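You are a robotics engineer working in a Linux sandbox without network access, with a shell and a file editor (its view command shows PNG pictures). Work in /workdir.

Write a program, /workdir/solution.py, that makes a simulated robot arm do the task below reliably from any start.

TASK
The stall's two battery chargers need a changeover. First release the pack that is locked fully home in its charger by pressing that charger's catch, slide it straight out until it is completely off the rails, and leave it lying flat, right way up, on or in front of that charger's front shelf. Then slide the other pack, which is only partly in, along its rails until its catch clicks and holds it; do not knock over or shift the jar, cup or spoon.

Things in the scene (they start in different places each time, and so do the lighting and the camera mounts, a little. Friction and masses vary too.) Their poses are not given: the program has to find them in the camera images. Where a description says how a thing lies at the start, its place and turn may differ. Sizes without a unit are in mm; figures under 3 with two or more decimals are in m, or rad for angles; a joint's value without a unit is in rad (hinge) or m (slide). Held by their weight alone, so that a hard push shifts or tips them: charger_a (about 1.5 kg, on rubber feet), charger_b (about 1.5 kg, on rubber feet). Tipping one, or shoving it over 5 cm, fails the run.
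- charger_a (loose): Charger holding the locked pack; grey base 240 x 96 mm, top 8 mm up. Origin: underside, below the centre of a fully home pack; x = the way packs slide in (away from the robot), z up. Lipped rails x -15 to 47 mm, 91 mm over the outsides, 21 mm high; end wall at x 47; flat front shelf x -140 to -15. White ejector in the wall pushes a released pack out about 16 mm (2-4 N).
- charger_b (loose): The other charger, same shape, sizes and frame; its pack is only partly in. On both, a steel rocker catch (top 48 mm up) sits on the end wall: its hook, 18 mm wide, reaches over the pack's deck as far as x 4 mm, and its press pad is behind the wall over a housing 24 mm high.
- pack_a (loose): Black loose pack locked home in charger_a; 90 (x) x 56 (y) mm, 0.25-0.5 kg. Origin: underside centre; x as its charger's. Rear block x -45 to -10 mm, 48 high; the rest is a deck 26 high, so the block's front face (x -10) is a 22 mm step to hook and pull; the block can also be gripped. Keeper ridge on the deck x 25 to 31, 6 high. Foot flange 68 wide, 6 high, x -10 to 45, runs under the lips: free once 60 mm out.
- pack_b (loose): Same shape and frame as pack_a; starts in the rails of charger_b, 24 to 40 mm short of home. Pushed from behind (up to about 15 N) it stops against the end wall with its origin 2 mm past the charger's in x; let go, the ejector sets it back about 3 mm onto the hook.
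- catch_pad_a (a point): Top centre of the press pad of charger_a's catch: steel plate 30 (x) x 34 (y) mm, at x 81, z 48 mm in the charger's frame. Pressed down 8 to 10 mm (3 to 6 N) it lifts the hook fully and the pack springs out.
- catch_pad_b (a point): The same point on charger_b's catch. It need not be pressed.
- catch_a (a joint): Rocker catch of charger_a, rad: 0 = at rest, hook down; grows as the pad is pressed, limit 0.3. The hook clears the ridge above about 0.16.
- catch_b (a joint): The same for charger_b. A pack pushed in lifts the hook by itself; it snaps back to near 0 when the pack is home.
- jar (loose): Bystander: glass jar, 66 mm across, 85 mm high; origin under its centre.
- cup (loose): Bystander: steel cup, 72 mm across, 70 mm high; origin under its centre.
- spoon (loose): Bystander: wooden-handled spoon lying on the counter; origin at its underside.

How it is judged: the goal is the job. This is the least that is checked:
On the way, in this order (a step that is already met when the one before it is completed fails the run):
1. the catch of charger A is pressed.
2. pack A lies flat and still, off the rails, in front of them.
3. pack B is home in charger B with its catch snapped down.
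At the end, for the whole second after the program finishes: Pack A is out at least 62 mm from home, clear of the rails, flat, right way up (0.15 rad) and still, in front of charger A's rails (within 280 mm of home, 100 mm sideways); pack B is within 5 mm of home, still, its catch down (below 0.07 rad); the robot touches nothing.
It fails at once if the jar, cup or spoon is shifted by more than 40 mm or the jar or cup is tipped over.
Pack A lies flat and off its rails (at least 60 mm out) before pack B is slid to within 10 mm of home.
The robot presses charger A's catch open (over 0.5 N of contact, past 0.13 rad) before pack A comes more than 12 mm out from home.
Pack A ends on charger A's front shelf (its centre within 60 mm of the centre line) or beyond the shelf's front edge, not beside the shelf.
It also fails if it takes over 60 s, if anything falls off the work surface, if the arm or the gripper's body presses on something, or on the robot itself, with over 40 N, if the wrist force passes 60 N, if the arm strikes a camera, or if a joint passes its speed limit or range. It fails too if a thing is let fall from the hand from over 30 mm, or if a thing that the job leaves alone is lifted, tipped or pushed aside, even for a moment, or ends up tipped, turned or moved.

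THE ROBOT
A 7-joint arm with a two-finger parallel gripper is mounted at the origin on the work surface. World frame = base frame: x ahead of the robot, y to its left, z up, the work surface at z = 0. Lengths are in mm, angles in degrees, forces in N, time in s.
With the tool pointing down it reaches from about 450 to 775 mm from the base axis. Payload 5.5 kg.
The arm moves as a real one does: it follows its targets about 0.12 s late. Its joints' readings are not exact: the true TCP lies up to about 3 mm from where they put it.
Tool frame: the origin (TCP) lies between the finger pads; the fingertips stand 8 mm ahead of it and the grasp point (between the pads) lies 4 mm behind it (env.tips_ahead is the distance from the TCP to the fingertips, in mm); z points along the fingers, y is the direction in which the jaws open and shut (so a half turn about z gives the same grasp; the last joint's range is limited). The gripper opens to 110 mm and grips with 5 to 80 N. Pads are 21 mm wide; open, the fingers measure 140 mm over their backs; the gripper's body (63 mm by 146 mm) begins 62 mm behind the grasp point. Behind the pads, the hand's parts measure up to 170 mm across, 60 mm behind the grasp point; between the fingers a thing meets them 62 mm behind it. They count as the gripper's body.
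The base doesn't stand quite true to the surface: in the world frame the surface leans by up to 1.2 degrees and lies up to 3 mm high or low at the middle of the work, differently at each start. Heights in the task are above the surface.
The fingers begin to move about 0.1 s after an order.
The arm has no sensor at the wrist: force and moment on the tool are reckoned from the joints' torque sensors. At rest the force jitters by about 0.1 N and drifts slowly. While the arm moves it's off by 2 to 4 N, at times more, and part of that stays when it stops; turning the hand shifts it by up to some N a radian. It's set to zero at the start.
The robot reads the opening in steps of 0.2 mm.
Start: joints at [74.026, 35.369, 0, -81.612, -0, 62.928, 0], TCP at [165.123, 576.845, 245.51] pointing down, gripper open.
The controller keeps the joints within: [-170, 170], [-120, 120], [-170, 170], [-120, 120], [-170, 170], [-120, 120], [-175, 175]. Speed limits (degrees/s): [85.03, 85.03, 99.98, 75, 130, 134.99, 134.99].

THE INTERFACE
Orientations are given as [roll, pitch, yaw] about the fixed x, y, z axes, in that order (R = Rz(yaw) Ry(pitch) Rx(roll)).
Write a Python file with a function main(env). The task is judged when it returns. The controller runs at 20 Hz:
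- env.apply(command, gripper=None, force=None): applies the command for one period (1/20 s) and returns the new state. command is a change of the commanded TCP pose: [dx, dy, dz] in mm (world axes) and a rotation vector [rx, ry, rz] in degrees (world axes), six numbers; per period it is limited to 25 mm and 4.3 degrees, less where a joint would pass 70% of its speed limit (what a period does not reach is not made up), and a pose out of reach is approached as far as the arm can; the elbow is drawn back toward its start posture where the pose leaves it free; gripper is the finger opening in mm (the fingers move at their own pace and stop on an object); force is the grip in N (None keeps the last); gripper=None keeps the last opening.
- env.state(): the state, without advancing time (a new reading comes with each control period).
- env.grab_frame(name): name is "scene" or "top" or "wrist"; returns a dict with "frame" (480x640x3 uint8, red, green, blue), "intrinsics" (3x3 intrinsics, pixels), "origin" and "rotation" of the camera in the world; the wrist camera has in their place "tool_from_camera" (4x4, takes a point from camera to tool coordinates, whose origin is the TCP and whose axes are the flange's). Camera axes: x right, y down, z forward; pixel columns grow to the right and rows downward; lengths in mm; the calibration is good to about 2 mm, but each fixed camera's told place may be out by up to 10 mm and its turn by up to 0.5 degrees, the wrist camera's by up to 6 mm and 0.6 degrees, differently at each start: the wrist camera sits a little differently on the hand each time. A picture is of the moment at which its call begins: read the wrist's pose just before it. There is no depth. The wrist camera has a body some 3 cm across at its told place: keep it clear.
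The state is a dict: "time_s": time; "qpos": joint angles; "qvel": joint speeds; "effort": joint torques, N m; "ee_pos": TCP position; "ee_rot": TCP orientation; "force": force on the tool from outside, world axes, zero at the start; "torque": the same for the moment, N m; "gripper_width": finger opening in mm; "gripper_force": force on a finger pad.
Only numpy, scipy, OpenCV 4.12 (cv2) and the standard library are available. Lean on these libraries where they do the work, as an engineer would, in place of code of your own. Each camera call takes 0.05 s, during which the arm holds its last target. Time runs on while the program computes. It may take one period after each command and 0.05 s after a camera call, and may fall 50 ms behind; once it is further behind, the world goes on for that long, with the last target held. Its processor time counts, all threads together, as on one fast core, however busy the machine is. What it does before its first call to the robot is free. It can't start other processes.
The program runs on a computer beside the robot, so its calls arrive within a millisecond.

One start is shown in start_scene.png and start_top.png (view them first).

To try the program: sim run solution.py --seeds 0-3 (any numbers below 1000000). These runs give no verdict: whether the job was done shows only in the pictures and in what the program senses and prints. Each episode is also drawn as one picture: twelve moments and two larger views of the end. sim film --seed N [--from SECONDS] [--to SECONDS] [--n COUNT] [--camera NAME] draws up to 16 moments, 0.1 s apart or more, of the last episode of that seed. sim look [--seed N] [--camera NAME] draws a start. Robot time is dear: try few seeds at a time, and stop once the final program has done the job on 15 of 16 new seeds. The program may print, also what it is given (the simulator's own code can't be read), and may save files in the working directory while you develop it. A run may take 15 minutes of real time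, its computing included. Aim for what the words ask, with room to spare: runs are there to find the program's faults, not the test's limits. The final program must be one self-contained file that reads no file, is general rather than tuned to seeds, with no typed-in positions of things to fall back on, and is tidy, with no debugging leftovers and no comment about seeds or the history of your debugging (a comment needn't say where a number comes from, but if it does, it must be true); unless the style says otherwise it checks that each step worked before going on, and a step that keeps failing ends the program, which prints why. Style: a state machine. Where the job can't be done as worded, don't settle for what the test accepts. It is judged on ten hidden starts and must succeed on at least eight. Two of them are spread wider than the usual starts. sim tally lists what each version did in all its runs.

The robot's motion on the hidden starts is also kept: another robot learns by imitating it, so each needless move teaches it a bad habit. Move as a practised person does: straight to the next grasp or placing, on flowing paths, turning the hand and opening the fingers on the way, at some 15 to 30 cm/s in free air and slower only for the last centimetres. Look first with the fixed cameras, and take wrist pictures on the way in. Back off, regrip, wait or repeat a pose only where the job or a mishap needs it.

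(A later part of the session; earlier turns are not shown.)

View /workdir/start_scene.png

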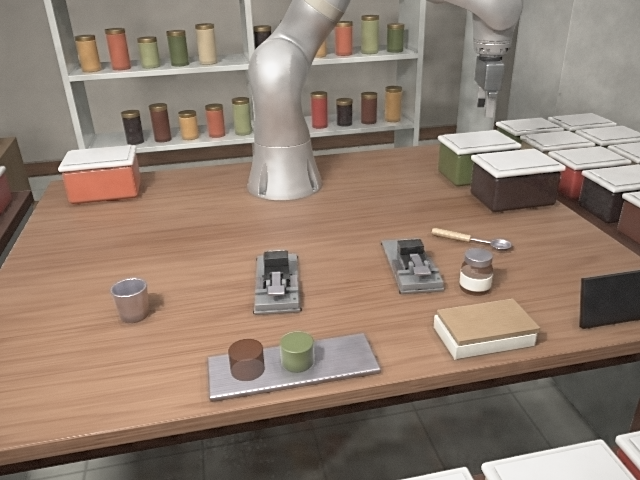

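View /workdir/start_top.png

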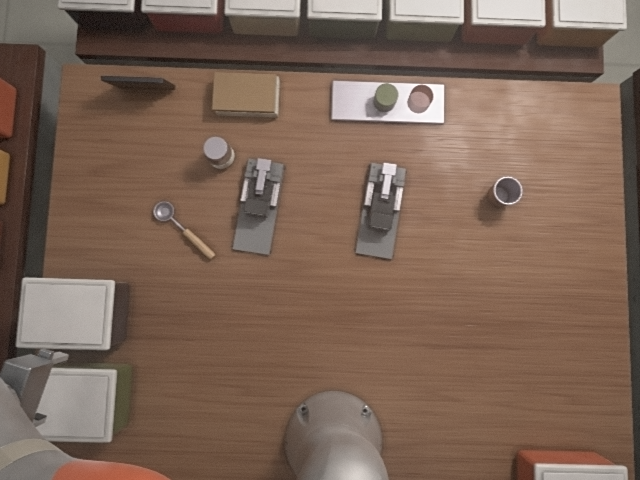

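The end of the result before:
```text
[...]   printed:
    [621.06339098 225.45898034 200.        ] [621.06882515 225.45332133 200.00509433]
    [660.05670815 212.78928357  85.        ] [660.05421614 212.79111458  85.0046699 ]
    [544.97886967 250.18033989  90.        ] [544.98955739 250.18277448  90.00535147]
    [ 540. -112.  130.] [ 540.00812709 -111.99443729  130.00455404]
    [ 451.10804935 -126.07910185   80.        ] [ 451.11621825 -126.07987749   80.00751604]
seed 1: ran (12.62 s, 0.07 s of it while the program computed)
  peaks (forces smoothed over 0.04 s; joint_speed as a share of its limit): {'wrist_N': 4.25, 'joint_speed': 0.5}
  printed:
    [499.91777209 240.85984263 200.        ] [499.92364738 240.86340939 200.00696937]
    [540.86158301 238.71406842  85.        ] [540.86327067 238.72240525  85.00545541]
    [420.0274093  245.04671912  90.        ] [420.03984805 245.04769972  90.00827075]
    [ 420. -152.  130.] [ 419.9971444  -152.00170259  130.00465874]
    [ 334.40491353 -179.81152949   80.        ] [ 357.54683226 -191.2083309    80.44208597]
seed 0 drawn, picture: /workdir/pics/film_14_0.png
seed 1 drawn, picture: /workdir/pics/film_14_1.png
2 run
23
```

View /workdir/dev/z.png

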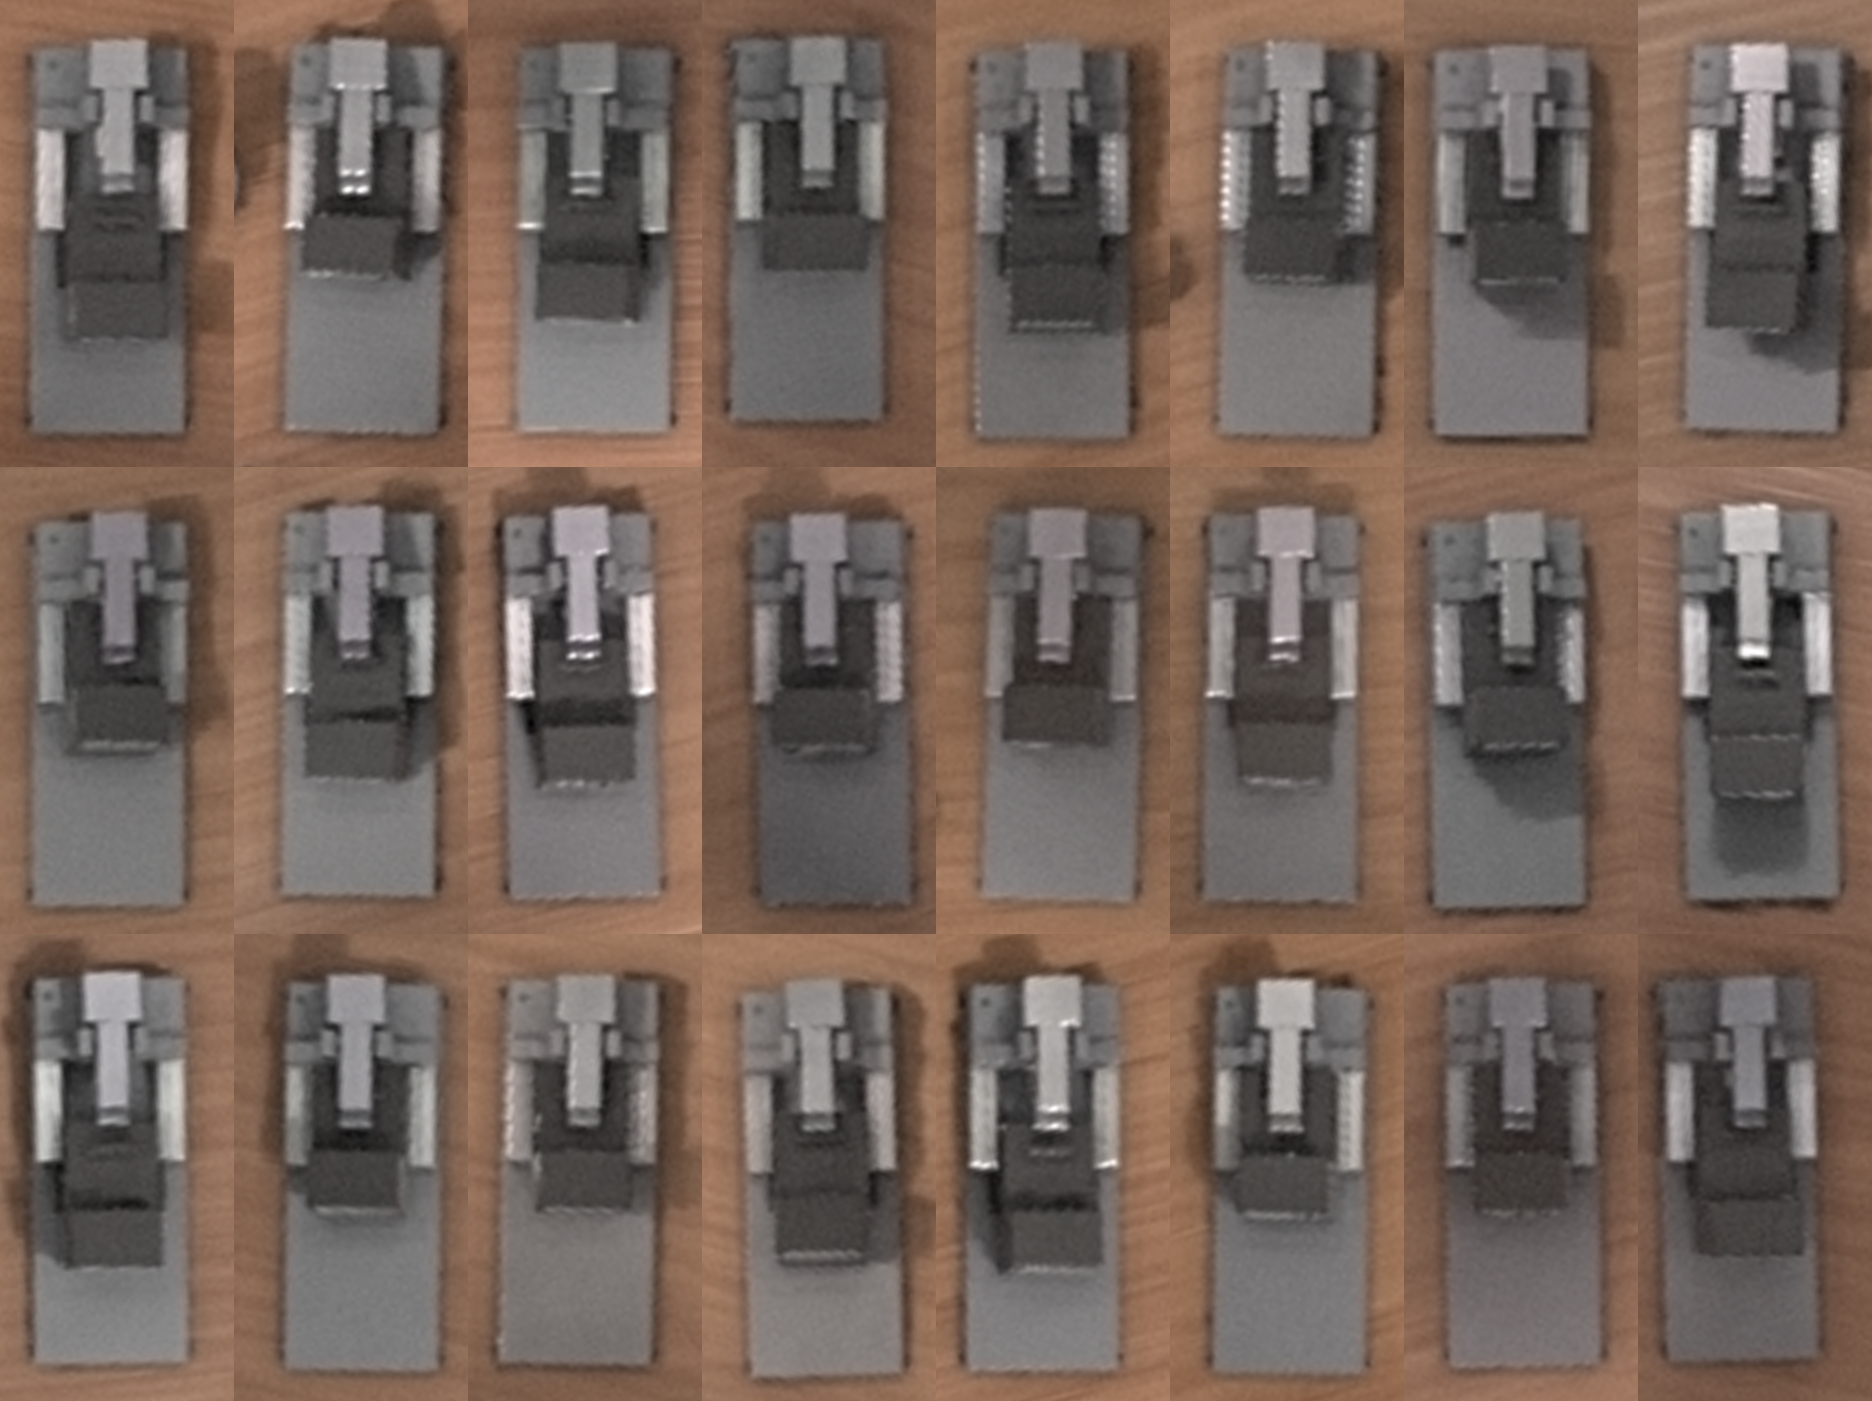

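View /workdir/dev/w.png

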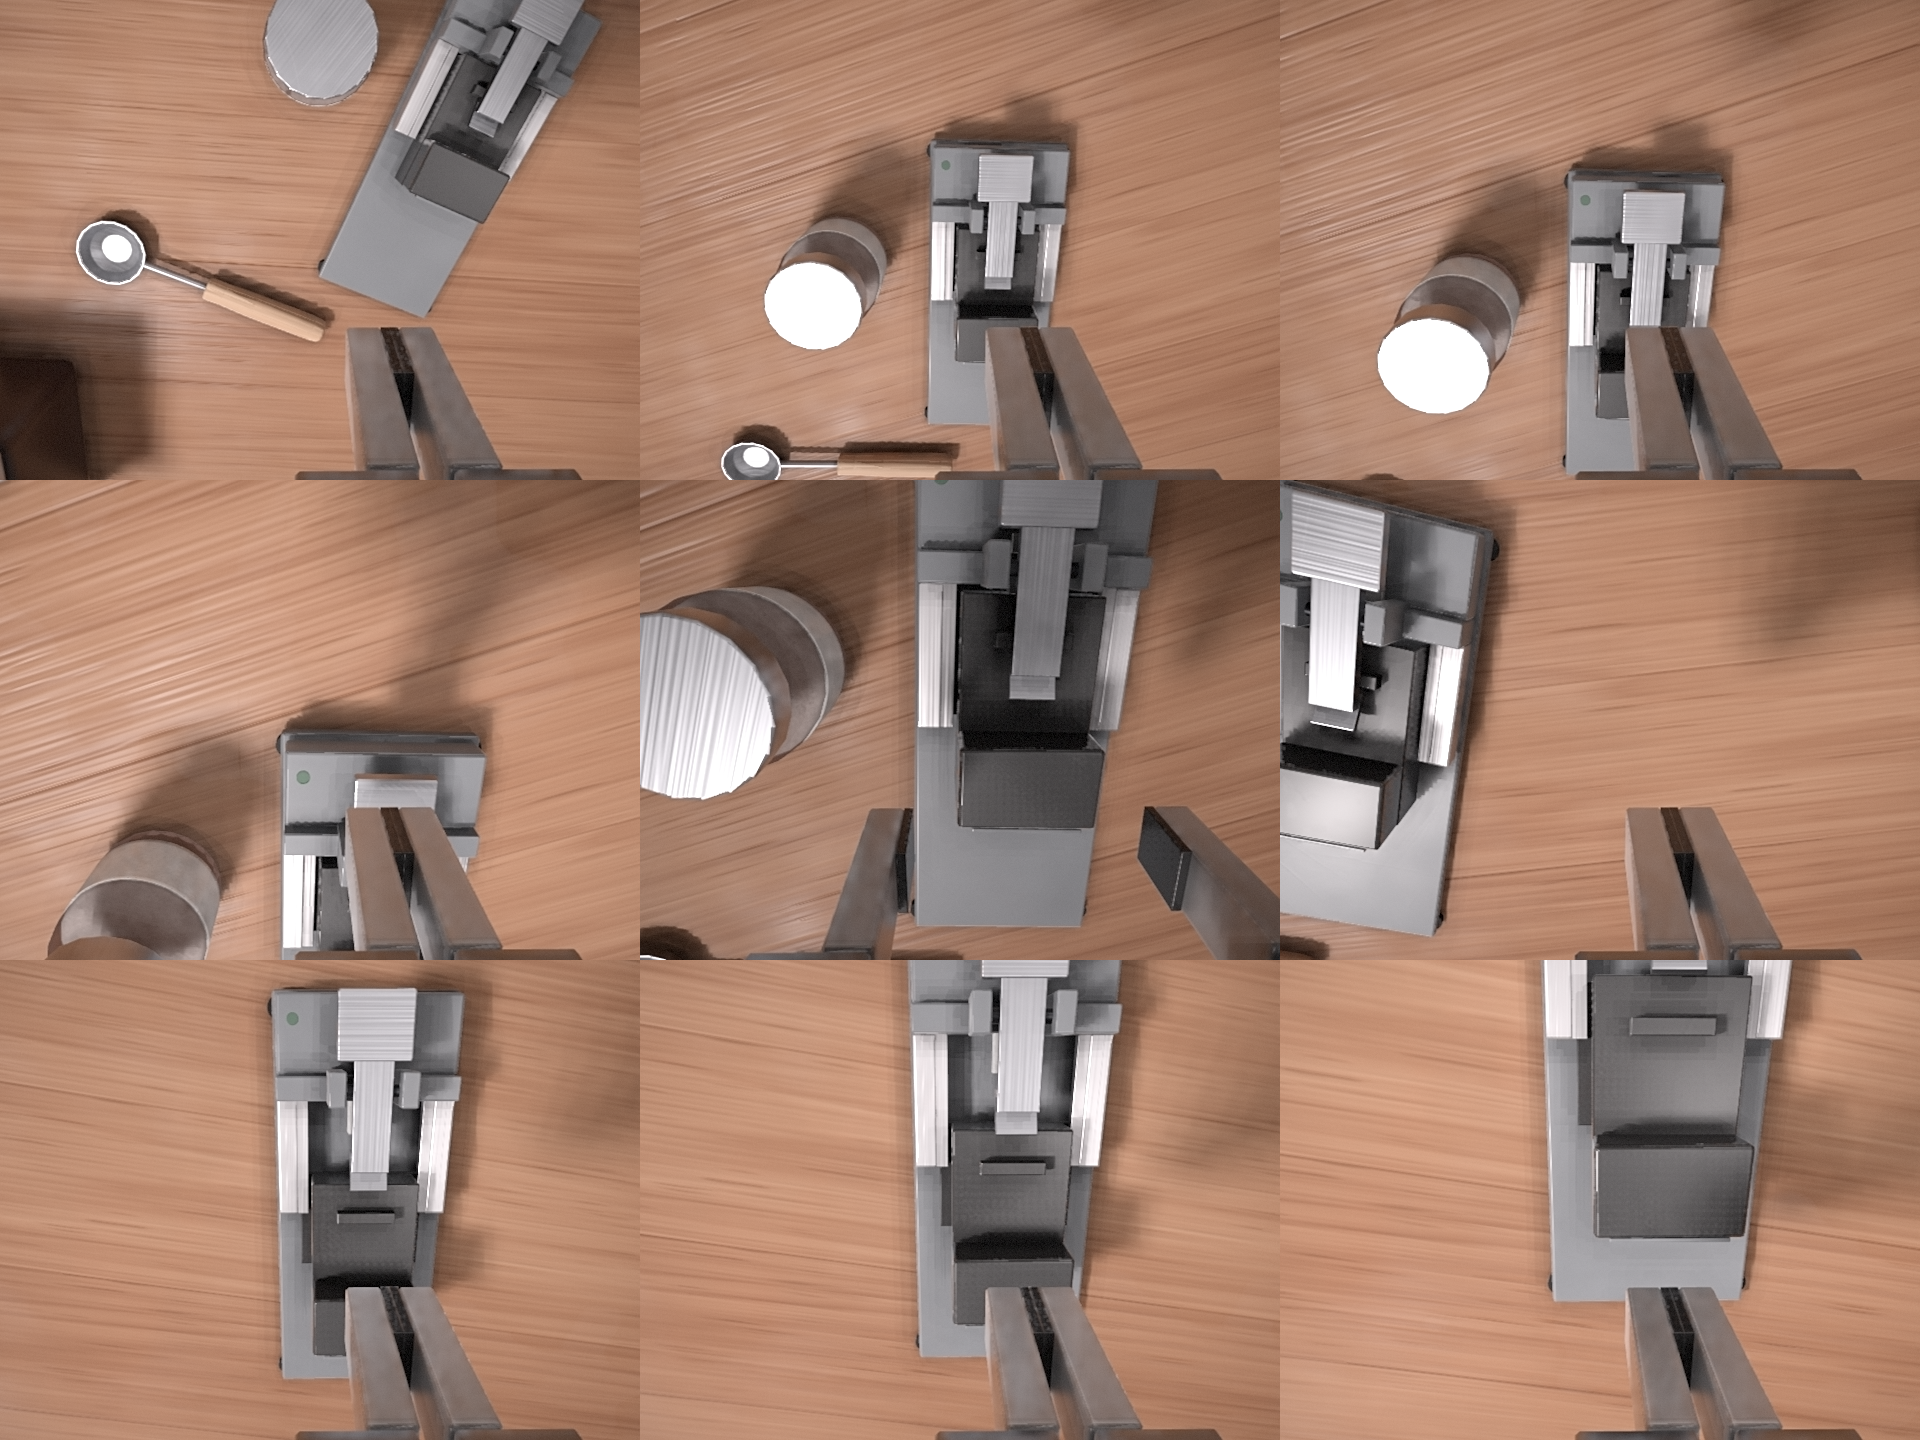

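```bash
cd /workdir/dev; python3 -c "
import pickle,cv2,numpy as np
r=pickle.load(open('w0.pkl','rb'))[1:];q=pickle.load(open('w1.pkl','rb'))[1:]
I=[x[i][1]['frame'][:,250:530,::-1] for x,i in ((r,19),(q,14),(q,10))]
cv2.imwrite('w.png',cv2.resize(np.hstack(I),None,fx=2.4,fy=2.4,interpolation=cv2.INTER_CUBIC))
I=[pickle.load(open(f'cap{i}.pkl','rb'))['wrist'] for i in range(12)]
print([i['tool_from_camera'][0][3] for i in I])
I=[np.hstack([i['frame'][300:460,130:270,::-1],i['frame'][300:460,500:,::-1]]) for i in I[:6]]
cv2.imwrite('z.png',cv2.resize(np.vstack([np.hstack(I[i:i+2]) for i in (0,2,4)]),None,fx=3,fy=3,interpolation=cv2.INTER_CUBIC))
for s,f in q: print(round(s['time_s'],2),np.round(s['qpos']),np.round(s['force'],1),round(s['gripper_width'],1),np.round(s['ee_rot'],1))
"
```

View /workdir/dev/w.png

View /workdir/dev/z.png

```text
[np.float64(-83.87451727983597), np.float64(-83.87411217163088), np.float64(-83.87726533925898), np.float64(-83.87479917804774), np.float64(-83.87748996681677), np.float64(-83.87316625082187), np.float64(-83.87397327989888), np.float64(-83.87158886852242), np.float64(-83.87656659260657), np.float64(-83.87860458458584), np.float64(-83.87526793817979), np.float64(-83.87537152265013)]
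0.1 [ 74.  35.  -0. -82.  -0.  63.   0.] [ 0.2 -0.   0.1] 110.6 [-1.80e+02  1.00e-01 -1.06e+02]
0.72 [ 73.  34.  -1. -83.   0.  62.   1.] [-1.7  0.9 -1.1] 1.0 [ 1.800e+02  1.000e-01 -1.087e+02]
1.27 [ 69.  32.  -3. -89.   2.  59.   4.] [-1.3  0.5  0.3] 0.5 [ 1.800e+02  1.000e-01 -1.185e+02]
1.82 [ 63.  29.  -7. -94.   4.  56.   8.] [-3.5 -0.1 -0.1] 0.5 [ 1.800e+02  1.000e-01 -1.329e+02]
2.37 [ 55.  29. -10. -97.   6.  54.  12.] [-3.3  0.  -0.7] 0.5 [ 180.     0.  -149.2]
2.92 [ 47.  30. -13. -97.   8.  54.  16.] [-5.1 -0.3 -1.1] 0.5 [ 180.     0.  -164.7]
3.47 [ 40.  33. -14. -95.   9.  54.  19.] [-4.7  0.7  0.4] 0.5 [ 180.     0.  -176.8]
4.02 [ 35.  34. -13. -93.   9.  54.  22.] [-6.3  1.4  0.2] 0.5 [-180.     0.   177.3]
4.37 [ 34.  34. -12. -93.   8.  54.  23.] [-6.4  2.  -0.9] 0.5 [-180.    0.  177.]
4.92 [ 32.  38.  -9. -91.   7.  51.  23.] [-6.6  0.5  0.2] 0.5 [180.   0. 177.]
5.47 [ 29.  47.  -7. -88.   7.  45.  22.] [-5.7  0.4 -0.5] 0.5 [-180.   -0.  177.]
5.82 [ 28.  48.  -6. -88.   6.  45.  22.] [-6.5  0.9  0.7] 0.5 [-180.    0.  177.]
6.37 [ 29.  44.  -5. -95.   5.  41.  25.] [-4.5  0.1 -0.9] 79.9 [180.   0. 177.]
6.92 [  33.   38.   -4. -107.    5.   36.   29.] [-5.9  1.3 -0.4] 80.1 [-180.   -0.  177.]
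7.27 [  34.   38.   -4. -107.    4.   35.   30.] [-4.2  0.2  0.3] 80.1 [-180.    0.  177.]
7.82 [  28.   36.   -3. -111.    3.   34.   24.] [-5.9  1.9  0.2] 0.5 [180.    0.  179.2]
8.37 [  11.   31.   -1. -117.    1.   32.    4.] [-5.8  0.8  1.3] 0.5 [ 180.     0.  -174.2]
8.92 [  -9.   29.    1. -117.   -0.   34.  -22.] [-5.4  0.5 -0.4] 0.5 [-180.     0.  -166.7]
9.47 [ -20.   29.    1. -114.   -1.   37.  -36.] [-2.9 -1.5 -0.3] 0.5 [-180.     0.  -162.3]
9.82 [ -21.   29.    1. -114.   -1.   37.  -37.] [-3.8  1.3  0.9] 0.5 [-180.    0. -162.]
10.37 [ -23.   30.    1. -118.   -1.   33.  -40.] [-2.5  0.1  0.7] 0.5 [-180.    0. -162.]
10.92 [ -29.   33.    1. -120.   -1.   28.  -45.] [-3.6  0.2 -1.1] 0.5 [ 179.3   -0.7 -162. ]
11.27 [ -29.   33.    1. -120.   -1.   28.  -45.] [-3.   0.8 -0.5] 0.5 [ 179.2   -0.8 -162. ]
```

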